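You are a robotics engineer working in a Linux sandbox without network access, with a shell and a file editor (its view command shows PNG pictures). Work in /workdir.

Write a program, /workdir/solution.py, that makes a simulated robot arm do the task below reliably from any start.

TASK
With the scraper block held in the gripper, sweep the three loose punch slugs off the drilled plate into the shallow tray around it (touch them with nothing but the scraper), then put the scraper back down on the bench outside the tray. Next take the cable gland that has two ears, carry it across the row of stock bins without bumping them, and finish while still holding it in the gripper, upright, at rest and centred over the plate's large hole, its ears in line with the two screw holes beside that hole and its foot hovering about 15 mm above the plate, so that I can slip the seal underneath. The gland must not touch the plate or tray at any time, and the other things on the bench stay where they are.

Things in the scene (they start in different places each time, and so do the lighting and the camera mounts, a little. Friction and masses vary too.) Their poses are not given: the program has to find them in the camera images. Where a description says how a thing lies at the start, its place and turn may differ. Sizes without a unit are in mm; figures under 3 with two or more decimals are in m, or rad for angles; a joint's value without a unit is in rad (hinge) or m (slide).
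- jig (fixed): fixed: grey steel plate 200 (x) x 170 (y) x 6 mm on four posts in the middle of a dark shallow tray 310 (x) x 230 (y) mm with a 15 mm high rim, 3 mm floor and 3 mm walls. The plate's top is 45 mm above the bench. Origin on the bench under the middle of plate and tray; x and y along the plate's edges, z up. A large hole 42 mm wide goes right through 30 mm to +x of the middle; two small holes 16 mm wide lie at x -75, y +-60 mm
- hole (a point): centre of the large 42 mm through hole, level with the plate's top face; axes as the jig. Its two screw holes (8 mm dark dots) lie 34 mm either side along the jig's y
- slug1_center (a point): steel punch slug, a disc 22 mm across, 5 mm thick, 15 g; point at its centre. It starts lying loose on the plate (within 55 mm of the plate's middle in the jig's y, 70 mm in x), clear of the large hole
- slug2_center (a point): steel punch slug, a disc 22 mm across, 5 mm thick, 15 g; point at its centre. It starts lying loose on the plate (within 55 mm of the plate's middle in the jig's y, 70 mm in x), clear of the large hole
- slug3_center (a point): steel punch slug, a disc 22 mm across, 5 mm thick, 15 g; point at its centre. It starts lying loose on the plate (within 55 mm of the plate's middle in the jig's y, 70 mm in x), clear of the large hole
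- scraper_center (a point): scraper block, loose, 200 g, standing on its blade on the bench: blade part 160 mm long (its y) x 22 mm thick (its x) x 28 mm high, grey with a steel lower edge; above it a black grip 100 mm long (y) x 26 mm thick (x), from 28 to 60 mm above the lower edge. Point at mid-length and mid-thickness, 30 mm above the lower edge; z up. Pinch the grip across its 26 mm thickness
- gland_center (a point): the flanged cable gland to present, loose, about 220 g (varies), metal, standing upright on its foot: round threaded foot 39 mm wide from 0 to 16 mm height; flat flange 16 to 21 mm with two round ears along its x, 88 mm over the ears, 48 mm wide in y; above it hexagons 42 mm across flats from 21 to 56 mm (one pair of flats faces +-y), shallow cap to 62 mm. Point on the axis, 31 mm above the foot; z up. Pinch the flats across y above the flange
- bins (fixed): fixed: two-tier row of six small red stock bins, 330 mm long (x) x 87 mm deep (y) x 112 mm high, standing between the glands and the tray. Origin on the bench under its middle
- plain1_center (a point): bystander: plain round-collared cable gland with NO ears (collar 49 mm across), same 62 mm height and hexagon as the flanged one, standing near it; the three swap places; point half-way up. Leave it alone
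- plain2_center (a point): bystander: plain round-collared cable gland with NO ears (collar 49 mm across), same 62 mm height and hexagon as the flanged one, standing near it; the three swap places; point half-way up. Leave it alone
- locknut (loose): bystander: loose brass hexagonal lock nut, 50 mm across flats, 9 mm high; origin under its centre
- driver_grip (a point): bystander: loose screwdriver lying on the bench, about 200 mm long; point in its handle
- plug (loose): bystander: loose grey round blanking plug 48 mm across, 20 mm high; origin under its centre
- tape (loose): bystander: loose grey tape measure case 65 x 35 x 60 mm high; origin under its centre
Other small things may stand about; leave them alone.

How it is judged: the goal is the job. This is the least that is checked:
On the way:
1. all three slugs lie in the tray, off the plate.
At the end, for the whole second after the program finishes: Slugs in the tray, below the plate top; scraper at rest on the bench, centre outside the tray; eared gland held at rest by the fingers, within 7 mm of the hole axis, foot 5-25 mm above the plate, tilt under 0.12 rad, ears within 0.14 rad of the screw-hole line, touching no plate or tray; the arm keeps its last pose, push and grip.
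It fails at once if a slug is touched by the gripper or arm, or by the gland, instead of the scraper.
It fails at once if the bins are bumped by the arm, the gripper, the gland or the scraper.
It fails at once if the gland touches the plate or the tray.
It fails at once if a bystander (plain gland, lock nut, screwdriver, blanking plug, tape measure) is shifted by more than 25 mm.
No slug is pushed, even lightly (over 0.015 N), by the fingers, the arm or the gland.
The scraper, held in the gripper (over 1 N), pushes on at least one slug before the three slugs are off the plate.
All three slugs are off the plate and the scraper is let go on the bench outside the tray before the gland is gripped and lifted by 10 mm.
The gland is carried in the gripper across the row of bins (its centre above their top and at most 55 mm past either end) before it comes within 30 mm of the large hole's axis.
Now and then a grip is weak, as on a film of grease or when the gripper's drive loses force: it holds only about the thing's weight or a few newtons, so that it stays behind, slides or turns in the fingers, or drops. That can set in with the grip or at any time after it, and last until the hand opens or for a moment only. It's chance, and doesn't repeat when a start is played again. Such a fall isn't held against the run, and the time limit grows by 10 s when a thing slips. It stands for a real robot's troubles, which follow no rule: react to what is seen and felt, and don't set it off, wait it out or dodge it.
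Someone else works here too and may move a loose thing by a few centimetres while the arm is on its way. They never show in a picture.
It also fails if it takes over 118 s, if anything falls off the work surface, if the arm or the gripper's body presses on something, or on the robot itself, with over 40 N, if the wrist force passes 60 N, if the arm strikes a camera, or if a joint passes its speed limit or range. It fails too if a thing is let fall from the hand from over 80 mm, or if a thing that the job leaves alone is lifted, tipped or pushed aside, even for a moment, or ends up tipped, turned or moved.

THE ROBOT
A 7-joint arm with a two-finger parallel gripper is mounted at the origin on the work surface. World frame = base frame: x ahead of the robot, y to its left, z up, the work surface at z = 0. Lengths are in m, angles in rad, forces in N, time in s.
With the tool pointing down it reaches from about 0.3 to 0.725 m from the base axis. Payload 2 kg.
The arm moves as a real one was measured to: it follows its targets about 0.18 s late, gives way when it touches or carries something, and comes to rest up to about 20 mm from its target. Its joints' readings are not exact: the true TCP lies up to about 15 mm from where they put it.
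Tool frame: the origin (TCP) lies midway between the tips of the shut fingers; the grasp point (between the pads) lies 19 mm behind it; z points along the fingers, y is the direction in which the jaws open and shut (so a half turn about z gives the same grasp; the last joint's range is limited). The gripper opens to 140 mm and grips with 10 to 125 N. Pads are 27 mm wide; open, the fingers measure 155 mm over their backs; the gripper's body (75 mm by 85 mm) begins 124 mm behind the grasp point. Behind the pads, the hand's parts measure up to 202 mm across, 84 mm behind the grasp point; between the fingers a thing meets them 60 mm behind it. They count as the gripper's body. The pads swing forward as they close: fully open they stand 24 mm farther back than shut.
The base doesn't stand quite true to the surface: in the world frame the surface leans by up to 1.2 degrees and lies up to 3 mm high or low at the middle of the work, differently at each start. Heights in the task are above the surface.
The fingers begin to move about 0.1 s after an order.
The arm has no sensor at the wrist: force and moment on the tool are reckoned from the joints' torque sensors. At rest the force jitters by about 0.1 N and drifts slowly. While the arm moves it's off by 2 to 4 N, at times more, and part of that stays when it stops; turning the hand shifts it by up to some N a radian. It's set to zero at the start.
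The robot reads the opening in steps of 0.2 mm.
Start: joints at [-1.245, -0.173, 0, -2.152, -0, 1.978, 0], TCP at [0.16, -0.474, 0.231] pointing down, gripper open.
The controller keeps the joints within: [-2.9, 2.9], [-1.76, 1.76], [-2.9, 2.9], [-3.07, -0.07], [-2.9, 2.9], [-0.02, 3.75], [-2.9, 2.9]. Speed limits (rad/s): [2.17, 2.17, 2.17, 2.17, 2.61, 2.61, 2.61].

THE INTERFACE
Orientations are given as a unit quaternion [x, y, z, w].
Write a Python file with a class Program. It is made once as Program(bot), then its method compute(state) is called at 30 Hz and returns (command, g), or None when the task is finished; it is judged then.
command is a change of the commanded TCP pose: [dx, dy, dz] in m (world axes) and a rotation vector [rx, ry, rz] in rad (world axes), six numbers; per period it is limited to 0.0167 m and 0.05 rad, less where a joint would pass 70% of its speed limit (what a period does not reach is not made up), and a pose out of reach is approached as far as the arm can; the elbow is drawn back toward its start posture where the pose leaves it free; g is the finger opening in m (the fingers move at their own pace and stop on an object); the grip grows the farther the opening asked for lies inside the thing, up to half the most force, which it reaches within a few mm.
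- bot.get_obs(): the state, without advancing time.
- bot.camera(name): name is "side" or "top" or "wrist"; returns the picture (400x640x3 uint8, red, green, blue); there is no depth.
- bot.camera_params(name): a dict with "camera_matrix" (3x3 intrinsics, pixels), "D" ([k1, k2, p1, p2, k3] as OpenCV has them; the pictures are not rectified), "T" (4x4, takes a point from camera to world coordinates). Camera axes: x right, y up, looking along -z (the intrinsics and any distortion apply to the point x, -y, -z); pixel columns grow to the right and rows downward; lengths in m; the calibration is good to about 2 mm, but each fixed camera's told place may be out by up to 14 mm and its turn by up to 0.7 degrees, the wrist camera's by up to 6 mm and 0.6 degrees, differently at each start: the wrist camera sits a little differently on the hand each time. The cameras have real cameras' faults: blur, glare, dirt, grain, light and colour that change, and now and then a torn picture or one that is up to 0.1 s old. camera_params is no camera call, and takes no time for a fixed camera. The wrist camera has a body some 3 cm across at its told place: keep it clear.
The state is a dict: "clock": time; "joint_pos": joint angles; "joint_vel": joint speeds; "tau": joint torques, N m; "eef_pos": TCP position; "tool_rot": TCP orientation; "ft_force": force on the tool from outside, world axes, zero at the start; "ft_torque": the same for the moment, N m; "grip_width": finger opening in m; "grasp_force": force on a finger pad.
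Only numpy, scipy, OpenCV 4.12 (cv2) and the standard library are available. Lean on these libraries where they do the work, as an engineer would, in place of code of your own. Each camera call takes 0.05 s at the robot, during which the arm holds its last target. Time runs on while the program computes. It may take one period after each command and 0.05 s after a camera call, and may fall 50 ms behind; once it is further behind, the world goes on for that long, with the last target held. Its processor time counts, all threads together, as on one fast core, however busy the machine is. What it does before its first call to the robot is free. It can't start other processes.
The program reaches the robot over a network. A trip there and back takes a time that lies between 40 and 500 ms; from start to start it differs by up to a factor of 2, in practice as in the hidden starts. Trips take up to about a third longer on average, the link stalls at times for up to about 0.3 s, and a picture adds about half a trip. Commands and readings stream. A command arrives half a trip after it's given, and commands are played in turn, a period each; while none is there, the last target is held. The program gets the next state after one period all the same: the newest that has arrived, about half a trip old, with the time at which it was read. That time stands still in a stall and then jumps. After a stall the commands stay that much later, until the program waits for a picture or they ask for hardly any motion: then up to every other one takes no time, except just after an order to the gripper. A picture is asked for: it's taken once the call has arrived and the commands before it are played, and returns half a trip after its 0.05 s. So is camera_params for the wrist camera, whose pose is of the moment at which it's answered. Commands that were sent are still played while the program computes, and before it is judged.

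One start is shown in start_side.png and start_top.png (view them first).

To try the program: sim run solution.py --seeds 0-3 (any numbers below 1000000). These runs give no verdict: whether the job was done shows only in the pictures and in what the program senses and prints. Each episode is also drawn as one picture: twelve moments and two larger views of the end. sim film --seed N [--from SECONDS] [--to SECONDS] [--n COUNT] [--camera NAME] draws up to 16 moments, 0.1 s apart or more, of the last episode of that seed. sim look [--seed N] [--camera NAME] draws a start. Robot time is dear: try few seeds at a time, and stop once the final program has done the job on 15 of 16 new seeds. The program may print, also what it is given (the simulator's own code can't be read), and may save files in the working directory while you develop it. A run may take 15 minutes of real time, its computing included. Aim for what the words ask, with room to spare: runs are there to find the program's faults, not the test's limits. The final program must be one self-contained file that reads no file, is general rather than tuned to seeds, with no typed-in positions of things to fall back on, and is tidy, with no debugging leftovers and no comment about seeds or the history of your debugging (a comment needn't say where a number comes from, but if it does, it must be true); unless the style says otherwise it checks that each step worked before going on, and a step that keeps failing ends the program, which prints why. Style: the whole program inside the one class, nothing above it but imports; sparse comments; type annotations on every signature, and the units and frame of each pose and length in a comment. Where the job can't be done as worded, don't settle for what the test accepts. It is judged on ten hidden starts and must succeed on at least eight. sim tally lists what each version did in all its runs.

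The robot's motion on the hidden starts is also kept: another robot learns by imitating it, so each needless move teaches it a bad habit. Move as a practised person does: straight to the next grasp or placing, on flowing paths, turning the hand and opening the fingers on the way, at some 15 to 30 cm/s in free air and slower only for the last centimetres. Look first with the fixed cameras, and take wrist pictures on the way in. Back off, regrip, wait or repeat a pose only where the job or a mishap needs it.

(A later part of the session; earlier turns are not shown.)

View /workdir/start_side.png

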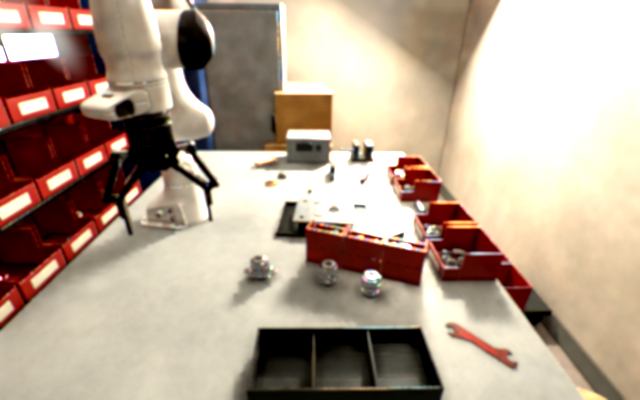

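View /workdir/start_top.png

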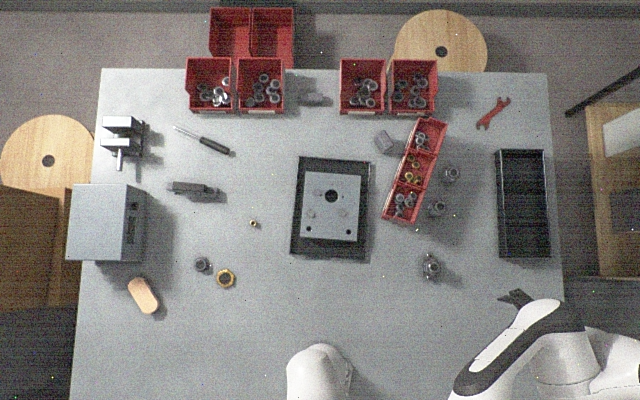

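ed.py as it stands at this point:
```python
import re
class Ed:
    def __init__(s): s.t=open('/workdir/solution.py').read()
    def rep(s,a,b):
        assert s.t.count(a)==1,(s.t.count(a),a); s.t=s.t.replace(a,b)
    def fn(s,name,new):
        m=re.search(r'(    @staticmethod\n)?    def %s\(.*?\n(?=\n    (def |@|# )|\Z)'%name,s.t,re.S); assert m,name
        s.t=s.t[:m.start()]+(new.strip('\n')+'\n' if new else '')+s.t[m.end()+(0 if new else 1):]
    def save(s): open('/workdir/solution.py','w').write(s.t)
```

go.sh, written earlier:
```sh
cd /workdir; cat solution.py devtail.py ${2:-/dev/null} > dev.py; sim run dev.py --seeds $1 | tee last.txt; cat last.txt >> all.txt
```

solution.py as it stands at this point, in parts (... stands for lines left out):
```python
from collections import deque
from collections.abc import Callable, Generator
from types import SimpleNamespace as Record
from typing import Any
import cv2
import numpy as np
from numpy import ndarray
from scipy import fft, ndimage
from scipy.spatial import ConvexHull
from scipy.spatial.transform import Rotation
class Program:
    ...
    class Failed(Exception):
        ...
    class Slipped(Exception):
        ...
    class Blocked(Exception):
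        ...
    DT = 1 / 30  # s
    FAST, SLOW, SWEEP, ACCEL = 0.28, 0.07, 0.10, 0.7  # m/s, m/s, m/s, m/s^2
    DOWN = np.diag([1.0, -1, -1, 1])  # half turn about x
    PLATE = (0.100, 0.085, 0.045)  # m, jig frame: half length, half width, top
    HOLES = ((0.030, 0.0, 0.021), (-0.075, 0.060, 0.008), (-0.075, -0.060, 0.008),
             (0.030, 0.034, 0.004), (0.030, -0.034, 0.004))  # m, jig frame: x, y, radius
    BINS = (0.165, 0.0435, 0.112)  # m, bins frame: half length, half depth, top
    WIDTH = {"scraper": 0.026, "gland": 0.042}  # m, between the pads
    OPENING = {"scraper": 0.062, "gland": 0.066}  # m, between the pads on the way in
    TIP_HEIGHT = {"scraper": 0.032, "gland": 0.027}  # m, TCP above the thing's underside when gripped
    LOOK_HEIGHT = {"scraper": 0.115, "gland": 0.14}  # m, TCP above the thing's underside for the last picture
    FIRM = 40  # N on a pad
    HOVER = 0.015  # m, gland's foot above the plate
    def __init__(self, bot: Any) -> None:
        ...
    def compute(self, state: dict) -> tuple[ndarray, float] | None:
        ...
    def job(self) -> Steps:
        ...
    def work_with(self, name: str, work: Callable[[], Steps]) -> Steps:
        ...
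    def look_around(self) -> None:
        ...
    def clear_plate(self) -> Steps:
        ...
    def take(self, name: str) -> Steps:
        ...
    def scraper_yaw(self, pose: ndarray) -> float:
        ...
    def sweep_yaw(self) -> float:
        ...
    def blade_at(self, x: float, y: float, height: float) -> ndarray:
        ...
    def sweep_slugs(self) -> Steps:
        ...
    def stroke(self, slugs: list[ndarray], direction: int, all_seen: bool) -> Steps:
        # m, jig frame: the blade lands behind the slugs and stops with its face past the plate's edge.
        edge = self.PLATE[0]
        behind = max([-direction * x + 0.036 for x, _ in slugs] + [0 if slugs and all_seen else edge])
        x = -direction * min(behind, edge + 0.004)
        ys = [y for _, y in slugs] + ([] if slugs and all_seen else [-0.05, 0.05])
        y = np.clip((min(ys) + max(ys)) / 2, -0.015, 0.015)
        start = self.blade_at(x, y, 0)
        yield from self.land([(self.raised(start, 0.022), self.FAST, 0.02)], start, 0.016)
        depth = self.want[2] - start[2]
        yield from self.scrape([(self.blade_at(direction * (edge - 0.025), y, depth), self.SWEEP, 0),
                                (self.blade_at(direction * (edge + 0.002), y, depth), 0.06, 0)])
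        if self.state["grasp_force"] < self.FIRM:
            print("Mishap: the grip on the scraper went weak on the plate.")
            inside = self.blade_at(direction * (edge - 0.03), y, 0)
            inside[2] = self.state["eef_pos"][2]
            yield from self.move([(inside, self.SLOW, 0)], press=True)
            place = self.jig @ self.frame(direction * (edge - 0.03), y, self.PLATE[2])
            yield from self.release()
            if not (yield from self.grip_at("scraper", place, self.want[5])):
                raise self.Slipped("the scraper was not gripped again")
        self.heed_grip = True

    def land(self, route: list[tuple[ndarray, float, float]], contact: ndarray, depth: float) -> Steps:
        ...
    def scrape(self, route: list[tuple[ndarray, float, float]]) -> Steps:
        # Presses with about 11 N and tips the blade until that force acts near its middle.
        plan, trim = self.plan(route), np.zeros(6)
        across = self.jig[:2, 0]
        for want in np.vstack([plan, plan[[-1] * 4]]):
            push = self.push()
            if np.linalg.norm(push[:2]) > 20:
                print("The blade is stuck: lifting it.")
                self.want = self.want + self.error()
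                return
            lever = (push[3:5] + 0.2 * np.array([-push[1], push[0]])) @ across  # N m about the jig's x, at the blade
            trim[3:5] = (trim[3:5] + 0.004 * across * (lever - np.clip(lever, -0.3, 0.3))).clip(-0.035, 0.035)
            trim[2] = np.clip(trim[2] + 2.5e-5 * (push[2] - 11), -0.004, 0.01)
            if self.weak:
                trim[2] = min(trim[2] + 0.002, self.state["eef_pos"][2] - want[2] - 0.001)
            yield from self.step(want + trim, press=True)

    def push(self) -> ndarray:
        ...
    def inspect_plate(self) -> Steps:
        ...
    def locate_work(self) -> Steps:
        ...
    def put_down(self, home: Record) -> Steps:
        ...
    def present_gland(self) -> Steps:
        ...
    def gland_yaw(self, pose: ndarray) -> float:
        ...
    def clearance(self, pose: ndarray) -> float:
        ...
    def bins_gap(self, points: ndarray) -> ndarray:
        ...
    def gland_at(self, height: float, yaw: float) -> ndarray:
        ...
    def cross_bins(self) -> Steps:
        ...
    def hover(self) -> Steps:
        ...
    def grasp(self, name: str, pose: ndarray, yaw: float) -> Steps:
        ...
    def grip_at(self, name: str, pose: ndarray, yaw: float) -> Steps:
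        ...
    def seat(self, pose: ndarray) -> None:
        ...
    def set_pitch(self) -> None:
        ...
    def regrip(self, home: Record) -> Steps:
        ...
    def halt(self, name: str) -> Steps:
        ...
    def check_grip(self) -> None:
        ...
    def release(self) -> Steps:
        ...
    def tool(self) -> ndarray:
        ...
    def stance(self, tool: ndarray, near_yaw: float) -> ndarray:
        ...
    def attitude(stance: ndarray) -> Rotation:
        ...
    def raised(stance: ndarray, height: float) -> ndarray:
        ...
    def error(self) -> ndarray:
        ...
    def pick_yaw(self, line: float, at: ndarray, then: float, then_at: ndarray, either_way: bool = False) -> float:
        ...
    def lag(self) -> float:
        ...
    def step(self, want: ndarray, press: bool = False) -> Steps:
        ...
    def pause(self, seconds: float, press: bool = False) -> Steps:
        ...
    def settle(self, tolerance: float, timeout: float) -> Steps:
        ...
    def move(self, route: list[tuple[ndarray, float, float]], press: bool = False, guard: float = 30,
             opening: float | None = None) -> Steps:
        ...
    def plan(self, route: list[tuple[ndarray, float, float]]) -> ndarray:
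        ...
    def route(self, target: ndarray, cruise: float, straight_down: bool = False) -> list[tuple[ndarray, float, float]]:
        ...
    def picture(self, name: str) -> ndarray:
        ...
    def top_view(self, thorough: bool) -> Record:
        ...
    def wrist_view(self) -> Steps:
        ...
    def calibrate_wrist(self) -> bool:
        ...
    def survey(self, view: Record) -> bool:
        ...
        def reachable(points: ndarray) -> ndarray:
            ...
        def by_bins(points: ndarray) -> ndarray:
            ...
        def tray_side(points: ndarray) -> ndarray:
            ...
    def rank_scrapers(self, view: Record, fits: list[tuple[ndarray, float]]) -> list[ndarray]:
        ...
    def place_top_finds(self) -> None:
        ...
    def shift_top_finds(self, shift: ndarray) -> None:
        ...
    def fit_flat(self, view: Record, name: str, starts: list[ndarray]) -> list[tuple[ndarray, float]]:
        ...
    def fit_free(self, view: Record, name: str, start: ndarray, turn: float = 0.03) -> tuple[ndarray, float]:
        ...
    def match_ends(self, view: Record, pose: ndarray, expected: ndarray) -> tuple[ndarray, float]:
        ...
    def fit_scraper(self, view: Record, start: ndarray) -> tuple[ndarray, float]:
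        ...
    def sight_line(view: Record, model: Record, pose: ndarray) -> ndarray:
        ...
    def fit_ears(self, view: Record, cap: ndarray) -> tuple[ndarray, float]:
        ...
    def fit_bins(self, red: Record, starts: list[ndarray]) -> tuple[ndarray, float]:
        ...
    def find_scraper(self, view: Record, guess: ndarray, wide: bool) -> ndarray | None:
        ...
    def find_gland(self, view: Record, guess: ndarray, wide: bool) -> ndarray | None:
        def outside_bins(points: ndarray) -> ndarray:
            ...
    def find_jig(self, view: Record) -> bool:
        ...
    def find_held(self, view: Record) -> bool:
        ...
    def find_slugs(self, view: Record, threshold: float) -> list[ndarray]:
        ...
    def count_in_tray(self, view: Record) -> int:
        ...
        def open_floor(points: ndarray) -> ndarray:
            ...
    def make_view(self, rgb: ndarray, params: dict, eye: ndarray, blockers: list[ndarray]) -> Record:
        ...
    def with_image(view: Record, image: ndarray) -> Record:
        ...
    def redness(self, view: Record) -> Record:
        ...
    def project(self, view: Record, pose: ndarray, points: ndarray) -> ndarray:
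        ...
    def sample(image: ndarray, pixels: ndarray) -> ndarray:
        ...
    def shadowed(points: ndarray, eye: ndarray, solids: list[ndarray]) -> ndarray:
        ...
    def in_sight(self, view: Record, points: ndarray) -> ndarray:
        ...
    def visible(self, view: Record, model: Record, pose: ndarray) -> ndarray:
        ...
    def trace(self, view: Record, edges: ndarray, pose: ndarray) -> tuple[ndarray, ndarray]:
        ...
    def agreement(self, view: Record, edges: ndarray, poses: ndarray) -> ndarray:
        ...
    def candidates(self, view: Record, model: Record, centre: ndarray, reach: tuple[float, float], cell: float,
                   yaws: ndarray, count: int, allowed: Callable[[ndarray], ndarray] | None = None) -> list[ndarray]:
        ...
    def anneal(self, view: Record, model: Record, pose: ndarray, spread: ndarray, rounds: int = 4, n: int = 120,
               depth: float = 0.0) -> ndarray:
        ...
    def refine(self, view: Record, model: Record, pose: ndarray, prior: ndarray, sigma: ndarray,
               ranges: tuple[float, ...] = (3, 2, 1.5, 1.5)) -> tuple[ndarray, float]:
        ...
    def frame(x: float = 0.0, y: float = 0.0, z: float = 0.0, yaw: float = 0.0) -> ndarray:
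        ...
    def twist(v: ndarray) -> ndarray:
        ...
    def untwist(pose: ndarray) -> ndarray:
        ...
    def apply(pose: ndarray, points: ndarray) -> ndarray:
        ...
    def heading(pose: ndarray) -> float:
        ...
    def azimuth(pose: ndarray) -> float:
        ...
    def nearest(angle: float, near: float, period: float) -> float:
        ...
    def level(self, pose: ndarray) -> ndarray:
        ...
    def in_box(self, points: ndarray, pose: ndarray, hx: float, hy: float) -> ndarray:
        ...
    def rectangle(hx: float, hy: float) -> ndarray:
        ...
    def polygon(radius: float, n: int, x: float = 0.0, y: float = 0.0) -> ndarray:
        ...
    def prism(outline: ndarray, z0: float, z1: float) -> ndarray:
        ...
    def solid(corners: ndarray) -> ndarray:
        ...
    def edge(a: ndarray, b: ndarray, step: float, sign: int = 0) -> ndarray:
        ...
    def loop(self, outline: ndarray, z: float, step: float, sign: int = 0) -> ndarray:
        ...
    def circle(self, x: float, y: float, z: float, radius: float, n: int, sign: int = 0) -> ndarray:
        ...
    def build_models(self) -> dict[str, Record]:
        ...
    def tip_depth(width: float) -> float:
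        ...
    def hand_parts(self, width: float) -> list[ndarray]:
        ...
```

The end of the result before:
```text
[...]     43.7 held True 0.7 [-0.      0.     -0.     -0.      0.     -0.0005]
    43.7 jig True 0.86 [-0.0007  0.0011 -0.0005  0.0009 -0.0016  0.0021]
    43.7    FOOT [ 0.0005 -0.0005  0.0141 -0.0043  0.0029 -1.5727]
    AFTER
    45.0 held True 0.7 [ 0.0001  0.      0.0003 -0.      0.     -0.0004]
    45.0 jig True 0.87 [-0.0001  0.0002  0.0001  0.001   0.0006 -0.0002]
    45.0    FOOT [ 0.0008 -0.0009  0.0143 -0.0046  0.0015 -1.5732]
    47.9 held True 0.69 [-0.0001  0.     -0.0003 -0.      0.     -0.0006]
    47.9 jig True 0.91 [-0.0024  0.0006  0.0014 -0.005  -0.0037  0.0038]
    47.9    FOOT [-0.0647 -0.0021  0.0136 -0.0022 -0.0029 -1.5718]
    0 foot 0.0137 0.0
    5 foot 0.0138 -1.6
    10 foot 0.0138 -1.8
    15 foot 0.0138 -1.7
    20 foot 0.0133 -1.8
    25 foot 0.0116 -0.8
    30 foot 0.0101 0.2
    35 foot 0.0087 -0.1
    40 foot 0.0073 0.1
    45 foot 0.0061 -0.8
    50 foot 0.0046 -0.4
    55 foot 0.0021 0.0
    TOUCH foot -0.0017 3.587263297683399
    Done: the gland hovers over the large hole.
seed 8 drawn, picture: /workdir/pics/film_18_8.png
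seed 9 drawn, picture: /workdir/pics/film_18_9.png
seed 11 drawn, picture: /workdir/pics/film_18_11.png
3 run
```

```bash
cd /workdir; python3 - <<'E'
from ed import Ed
e=Ed()
e.rep("start, 0.016)\n        depth = self.want[2] - start[2]","start, 0.018)\n        depth = self.want[2] - start[2]")
e.rep("plan, trim = self.plan(route), np.zeros(6)\n","plan, trim = self.plan(route), np.zeros(6)\n        deepest = self.error()[2] - 0.018  # m\n")
e.rep("trim[2] = np.clip(trim[2] + 2.5e-5 * (push[2] - 11), -0.004, 0.01)","trim[2] = np.clip(trim[2] + 4e-5 * (push[2] - 11), min(0, deepest), 0.012)")
e.save()
E
cat > brief.sh <<'E'
grep -vE "DIR| cal | held True| jig True|drawn|AFTER" last.txt | sed -E 's/array|\(|\)//g; s/trips.*//; s/forces smoothed.*limit//' | cut -c1-200
E
cat > ends.py <<'E'
import sys,re,cv2,numpy as np
F=re.findall(r'seed (\d+) drawn, picture: (\S+)',open('last.txt').read());o=[]
for s,f in F:
    im=cv2.imread(f)[675:];im=cv2.resize(im,None,fx=.75,fy=.75,interpolation=cv2.INTER_AREA);cv2.putText(im,s,(10,50),0,1,(0,255,0),2);o.append(im)
if len(o)%2:o.append(o[0]*0)
cv2.imwrite('m3.png',np.vstack([np.hstack(o[k:k+2]) for k in range(0,len(o),2)]))
E
bash go.sh 12-21 >/dev/null; bash brief.sh; python3 ends.py
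```

View /workdir/m3.png

```text
seed 12: ran 41.73 s, 0.72 s of it while the program computed
  peaks : {'wrist_N': 11.1, 'joint_speed': 0.44}
  printed:
    6.4 scraper [0.5645, 0.4171, 0.0014], [-0.0007, -0.0142, -0.0096], [0.3683] 
    8.4 grasp scraper True err [ 0.0022  0.0023  0.0022 -0.0032  0.006   0.0009] w 0.0246 F 40.1
    11.3 slugs [[60.0, 37.0], [-49.0, -39.0], [-54.0, 12.0]] tray 0
    13.7 land scraper dz -0.0093 [-1.4 -0.8  3.6  0.1  0.2  0.3]
    18.2 slugs [] tray 3
    20.9 land scraper dz 0.0012 [-1.4  0.   3.8 -0.2  0.  -0.1]
    26.6 gland [ 0.4116, -0.4274,  0.0071], [-0.0138,  0.0006,  0.0291], [0.4945], 'room', [0.054, 0.032, 0.041]
    28.7 grasp gland True err [ 0.0039 -0.0032  0.0019  0.003   0.0054 -0.0148] w 0.0401 F 51.8
    33.6    FOOT [-0.0087 -0.007   0.0536 -0.0004 -0.0081 -1.5415]
    36.0    FOOT [ 0.0061 -0.0022  0.0167 -0.0043 -0.012  -1.568 ]
    39.4    FOOT [ 0.0026  0.0005  0.0128 -0.0017 -0.0017 -1.5861]
    40.3    FOOT [ 0.0021  0.0003  0.0131 -0.0027 -0.0015 -1.587 ]
    Done: the gland hovers over the large hole.
seed 13: ran 41.79 s, 0.87 s of it while the program computed
  peaks : {'wrist_N': 15.81, 'joint_speed': 0.45}; upsets: ['scraper was moved 32 mm at 5.9 s']
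  printed:
    7.5 scraper [0.4462, 0.4024, 0.0029], [-0.0178, -0.0086, -0.0124], [0.627] 
    9.5 grasp scraper True err [ 0.0027 -0.0003  0.0045 -0.0075 -0.0037  0.0035] w 0.0242 F 49.6
    12.8 slugs [[4.0, -39.0], [-15.0, 30.0], [-66.0, 49.0]] tray 0
    15.1 land scraper dz -0.0059 [-1.4 -2.2  3.6 -0.2  0.2 -0.1]
    19.3 slugs [] tray 3
    22.4 land scraper dz 0.0028 [ 0.3 -0.9  6.  -0.6 -0.1  0. ]
    28.1 gland [ 0.4191, -0.3932,  0.0057], [-0.0047,  0.0035, -0.0023], [0.7323], 'room', [0.052, 0.055, 0.079]
    30.3 grasp gland True err [ 0.0039 -0.0026  0.0024  0.0017  0.0046 -0.02  ] w 0.0394 F 63.1
    34.2    FOOT [-0.0106 -0.0049  0.05    0.0086  0.0148  1.5822]
    37.8    FOOT [ 0.0073 -0.003   0.0151  0.0001  0.0072  1.5614]
    39.4    FOOT [-0.0016 -0.0005  0.0149 -0.0021  0.0013  1.5609]
    40.3    FOOT [-0.0015 -0.0005  0.0147 -0.0009  0.0012  1.5611]
    Done: the gland hovers over the large hole.
seed 14: ran 48.82 s, 1.43 s of it while the program computed
  peaks : {'wrist_N': 11.73, 'joint_speed': 0.38}
  printed:
    6.5 scraper None 
    The scraper is not where expected: looking wider.
    8.5 scraper None 
    The scraper is not where expected: looking wider.
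    12.0 scraper [ 0.3675,  0.3152, -0.0038], [ 0.0117, -0.0146,  0.0148], [0.4771] 
    14.2 scraper [ 0.365 ,  0.3156, -0.0047], [-0.0022,  0.0012, -0.0059], [0.5991] 
    16.3 grasp scraper True err [0.0007 0.     0.0049 0.0018 0.0012 0.0151] w 0.0239 F 62.1
    19.2 slugs [[-73.0, 15.0], [-9.0, -37.0]] tray 0
    21.4 land scraper dz -0.0063 [ 1.1 -0.2  5.2 -0.3  0.2  0. ]
    26.2 slugs [] tray 3
    28.8 land scraper dz 0.0043 [-0.5 -0.9  4.5 -0.4  0.2  0. ]
    33.9 gland [ 0.625 , -0.3116,  0.0109], [-0.0028,  0.002 , -0.0274], [0.5221], 'room', [0.044, 0.026, 0.024]
    36.1 grasp gland True err [ 0.0009 -0.0005  0.0032  0.0045  0.0067  0.0155] w 0.0394 F 63.2
    40.0    FOOT [-0.0117  0.0021  0.0528 -0.0073  0.0054  1.5708]
    43.3    FOOT [ 0.0008 -0.0041  0.0149 -0.0122  0.0082  1.5643]
    46.1    FOOT [ 0.0016 -0.0011  0.0154 -0.006  -0.0003  1.5689]
    47.3    FOOT [ 0.0016 -0.0012  0.0153 -0.0059 -0.0004  1.5701]
    Done: the gland hovers over the large hole.
seed 15: ran 39.71 s, 0.8 s of it while the program computed
  peaks : {'wrist_N': 14.6, 'joint_speed': 0.57}
  printed:
    6.2 scraper [0.5432, 0.4332, 0.0097], [-0.0053, -0.033 , -0.0265], [0.602] 
    9.3 grasp scraper True err [ 0.0006  0.001   0.0017 -0.0004  0.0017 -0.0041] w 0.0242 F 49.1
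    12.1 slugs [[32.0, 51.0], [-26.0, -43.0], [-28.0, 56.0]] tray 0
    13.6 land scraper dz -0.0016 [-0.4  0.5  5.4 -0.2  0.1 -0.1]
    17.9 slugs [] tray 3
    20.1 land scraper dz 0.0022 [ 0.7 -0.9  3.6 -0.4  0.2 -0.1]
    25.6 gland [ 0.4083, -0.4381, -0.0079], [-0.0133,  0.0051, -0.0052], [0.6158], 'room', [0.023, 0.034, 0.043]
    27.8 grasp gland True err [ 0.0037 -0.0026  0.0025  0.0042 -0.0012 -0.0026] w 0.0398 F 63.6
    32.6    FOOT [-0.0037  0.0004  0.0521 -0.0043 -0.0085  1.5676]
    34.5    FOOT [ 0.0058 -0.001   0.0133 -0.003   0.0095  1.5622]
    37.5    FOOT [ 0.0016 -0.0008  0.0146 -0.0032  0.0006  1.5687]
    38.3    FOOT [ 0.0013 -0.0009  0.0142 -0.0037 -0.      1.5703]
    Done: the gland hovers over the large hole.
seed 16: ran 40.32 s, 0.72 s of it while the program computed
  peaks : {'wrist_N': 16.28, 'joint_speed': 0.58}; upsets: ['scraper was moved 20 mm at 5.2 s']
  printed:
    6.5 scraper [0.4964, 0.3896, 0.0054], [ 0.0059, -0.0708,  0.004 ], [0.3881] 
    8.7 scraper [0.4967, 0.3875, 0.0014], [-0.0021,  0.0005, -0.0155], [0.4296] 
    10.8 grasp scraper True err [ 0.0033  0.0004  0.0048 -0.0087 -0.0047  0.005 ] w 0.0237 F 62.6
    13.8 slugs [[-61.0, -3.0], [3.0, -51.0]] tray 0
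    15.5 land scraper dz -0.0034 [ 0.5 -1.7  5.4 -0.5  0.3 -0. ]
    20.0 slugs [] tray 3
    22.4 land scraper dz 0.0041 [-0.8 -2.2  4.1 -0.2 -0.1  0. ]
    27.2 gland [ 0.4065, -0.3064,  0.0124], [-0.0015,  0.006 , -0.0096], [0.7124], 'room', [0.002, 0.013, 0.04]
    29.2 grasp gland True err [ 0.0025 -0.0025  0.0024  0.0009  0.006  -0.0004] w 0.0394 F 63.0
    33.1    FOOT [-0.0109 -0.0032  0.0471 -0.0071  0.0154 -1.5404]
    34.9    FOOT [ 0.0038 -0.0013  0.0161 -0.006   0.0023 -1.5735]
    38.2    FOOT [ 0.0011 -0.0019  0.0145 -0.0048 -0.0065 -1.5701]
    38.9    FOOT [ 0.0012 -0.0021  0.0146 -0.0048 -0.0068 -1.5703]
    Done: the gland hovers over the large hole.
seed 17: ran 42.3 s, 0.85 s of it while the program computed
  peaks : {'wrist_N': 18.31, 'joint_speed': 0.57}
  printed:
    5.8 scraper [0.3844, 0.312 , 0.015 ], [ 0.0042, -0.0195, -0.0253], [0.6312] 
    7.8 grasp scraper True err [0.0007 0.0031 0.0017 0.0007 0.0118 0.0007] w 0.0234 F 61.0
    Mishap: the grip on the scraper went weak.
    9.6 land scraper dz -0.0051 [ 1.2  1.8 -1.2  0.2  0.2  0.2]
    14.5 slugs [[-55.0, 62.0], [-71.0, -26.0], [-25.0, -18.0]] tray 0
    16.1 land scraper dz -0.0004 [-1.1 -2.5  4.8 -0.  -0.7 -0.3]
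    19.8 slugs [] tray 3
    23.6 land scraper dz -0.0049 [-1.1  0.3  3.7 -0.4 -0.2 -0.1]
    28.2 gland [ 0.3937, -0.3289, -0.0041], [-0.01  ,  0.0046, -0.0279], [0.3871], 'room', [0.059, 0.04, 0.05]
    30.6 grasp gland True err [ 0.0031 -0.0033  0.0021  0.0007  0.0054 -0.0001] w 0.0400 F 63.2
    34.7    FOOT [-0.0096 -0.0007  0.0554  0.015   0.003   1.5736]
    38.2    FOOT [ 0.0052 -0.0047  0.0162 -0.0032  0.0171  1.5666]
    40.0    FOOT [-0.0008 -0.0003  0.0145 -0.0005 -0.0017  1.5572]
    40.9    FOOT [-0.0008 -0.0003  0.0143 -0.0008 -0.0032  1.5568]
    Done: the gland hovers over the large hole.
seed 18: ran 56.48 s, 0.86 s of it while the program computed
  peaks : {'wrist_N': 10.09, 'joint_speed': 0.58}; upsets: ['scraper was moved 35 mm at 5.2 s']
  printed:
    6.4 scraper [0.599 , 0.4286, 0.0188], [-0.001 , -0.0399, -0.1278], [0.4335] 
    8.8 grasp scraper True err [ 0.0001  0.0011  0.0009 -0.0029  0.0046 -0.0117] w 0.0240 F 43.5
    11.7 held False 0.14 [0. 0. 0. 0. 0. 0.]
    12.5 held False 0.15 [0. 0. 0. 0. 0. 0.]
    Mishap: the scraper has shifted in the fingers.
    15.7 land scraper dz -0.0000 [-2.1 -0.2  5.6  0.   0.4  0. ]
    20.2 held False 0.11 [0. 0. 0. 0. 0. 0.]
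    21.1 held False 0.13 [0. 0. 0. 0. 0. 0.]
    Mishap: the scraper has shifted in the fingers.
    24.3 land scraper dz -0.0001 [-0.9 -1.4  3.9 -0.2  0.1 -0. ]
    28.8 slugs [[-64.0, -51.0], [-15.0, -14.0], [-58.0, 32.0]] tray 0
    30.3 land scraper dz -0.0017 [-0.5 -0.5  5.5 -0.3  0.6  0.2]
    34.1 slugs [] tray 3
    36.8 land scraper dz -0.0048 [-1.6 -1.   4.   0.1  0.3  0. ]
    41.9 gland [ 0.4922, -0.3473,  0.0113], [-0.0025, -0.0093, -0.0049], [0.703], 'room', [-0.007, 0.031, -0.01]
    45.2 grasp gland True err [ 0.0044  0.0001 -0.0013  0.0086 -0.007  -0.0047] w 0.0396 F 63.3
    Mishap: the grip on the gland went weak.
    46.9 land gland dz -0.0017 [ 0.9 -0.6  3.6  0.2 -0.4 -0.2]
    52.4    FOOT [-0.0095 -0.0049  0.0482  0.0031  0.0087  1.5892]
    54.3    FOOT [ 0.0019 -0.0021  0.0155  0.0018  0.0066  1.5685]
    55.1    FOOT [ 0.0023 -0.0025  0.0152  0.0015  0.0066  1.5676]
    Done: the gland hovers over the large hole.
seed 19: ran 42.05 s, 0.72 s of it while the program computed
  peaks : {'wrist_N': 13.28, 'joint_speed': 0.37}
  printed:
    6.4 scraper [0.3846, 0.4053, 0.0076], [-0.036 , -0.0274, -0.0916], [0.7284] 
    8.5 grasp scraper True err [ 0.0005  0.0016  0.0006 -0.0061  0.0059  0.0034] w 0.0242 F 49.3
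    11.6 slugs [[-8.0, -55.0], [56.0, 59.0], [-29.0, 1.0]] tray 0
    13.3 land scraper dz -0.0034 [ 0.7 -2.2  3.6 -0.3  0.   0.1]
    17.9 slugs [] tray 3
    21.1 land scraper dz -0.0002 [-0.6 -0.1  3.5  0.1  0.  -0. ]
    26.4 gland [ 0.6087, -0.3562,  0.006 ], [-0.0106, -0.0055, -0.0173], [0.6139], 'room', [-0.005, 0.035, 0.005]
    28.6 grasp gland True err [ 0.0026 -0.0019  0.0025  0.0009  0.0064 -0.0005] w 0.0400 F 48.1
    33.3    FOOT [-0.0085 -0.0031  0.0546 -0.0137  0.0022  1.5647]
    36.9    FOOT [ 0.0048 -0.001   0.0144 -0.0011  0.0073  1.565 ]
    39.7    FOOT [ 0.0012 -0.0002  0.0147  0.0002 -0.0003  1.5692]
    40.6    FOOT [ 0.0009 -0.0002  0.0149 -0.0007 -0.0007  1.5689]
    Done: the gland hovers over the large hole.
seed 20: ran 39.58 s, 0.85 s of it while the program computed
  peaks : {'wrist_N': 10.85, 'joint_speed': 0.55}; upsets: ['scraper was moved 26 mm at 5.4 s']
  printed:
    6.8 scraper [ 0.4223,  0.3566, -0.0042], [ 0.0428, -0.0472, -0.1965], [0.3703] 
    9.0 grasp scraper True err [ 0.0026  0.0002  0.0008 -0.0059  0.0027  0.0054] w 0.0246 F 42.1
    11.8 slugs [[-43.0, 31.0], [-2.0, -57.0], [-43.0, -22.0]] tray 0
    13.3 land scraper dz -0.0037 [ 0.2 -0.6  3.6 -0.3 -0.1 -0.1]
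    17.2 slugs [] tray 3
    19.7 land scraper dz 0.0032 [-1.2 -0.4  5.  -0.1 -0.  -0.1]
    25.1 gland [ 0.4833, -0.4405,  0.0065], [0.0011, 0.0016, 0.0534], [0.5493], 'room', [0.051, 0.044, 0.043]
    27.2 grasp gland True err [ 0.0021 -0.      0.0042  0.0069  0.0017 -0.0098] w 0.0400 F 63.4
    31.8    FOOT [-0.013  -0.0036  0.0553 -0.0003 -0.0046 -1.5408]
    34.1    FOOT [ 0.003  -0.0034  0.0161 -0.0086 -0.0103 -1.5693]
    37.3    FOOT [ 0.0019 -0.0003  0.0157 -0.0028 -0.0003 -1.5846]
    38.1    FOOT [ 0.0019 -0.0004  0.0155 -0.0033 -0.0004 -1.584 ]
    Done: the gland hovers over the large hole.
seed 21: ran 45.45 s, 0.92 s of it while the program computed
  peaks : {'wrist_N': 13.82, 'joint_speed': 0.47}
  printed:
    6.0 scraper [ 0.5356,  0.2613, -0.0016], [-0.0032,  0.0144, -0.0071], [0.451] 
    8.1 grasp scraper True err [ 0.0025  0.0011  0.0032 -0.0049  0.0026  0.0015] w 0.0239 F 63.2
    10.9 slugs [[-24.0, 26.0], [48.0, 47.0], [71.0, -41.0]] tray 0
    12.9 land scraper dz -0.0065 [-1.8 -1.1  5.1 -0.6  0.3 -0.1]
    17.6 slugs [] tray 3
    20.3 land scraper dz 0.0030 [-3.2 -1.3  7.4 -0.2  0.4 -0.2]
    25.1 gland None
    The gland is not where expected: looking wider.
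    27.0 gland None
    The gland is not where expected: looking wider.
    29.6 gland [ 0.6759, -0.2419,  0.0073], [-0.002 ,  0.0056,  0.1264], [0.5233], 'room', [0.012, 0.007, 0.05]
    31.6 gland [ 0.6753, -0.2399,  0.007 ], [ 0.0021, -0.0004, -0.0006], [0.4507], 'room', [0.013, 0.007, 0.051]
    35.0 grasp gland True err [-0.0032  0.0004  0.0022 -0.0033 -0.0017  0.0015] w 0.0396 F 63.4
    39.3    FOOT [-0.0038 -0.0004  0.0473  0.0122  0.0035  1.5889]
    43.0    FOOT [-0.0006  0.0004  0.014  -0.0008 -0.0071  1.5652]
    44.0    FOOT [-0.     -0.0002  0.0151 -0.001  -0.0065  1.5647]
    Done: the gland hovers over the large hole.
10 run
```

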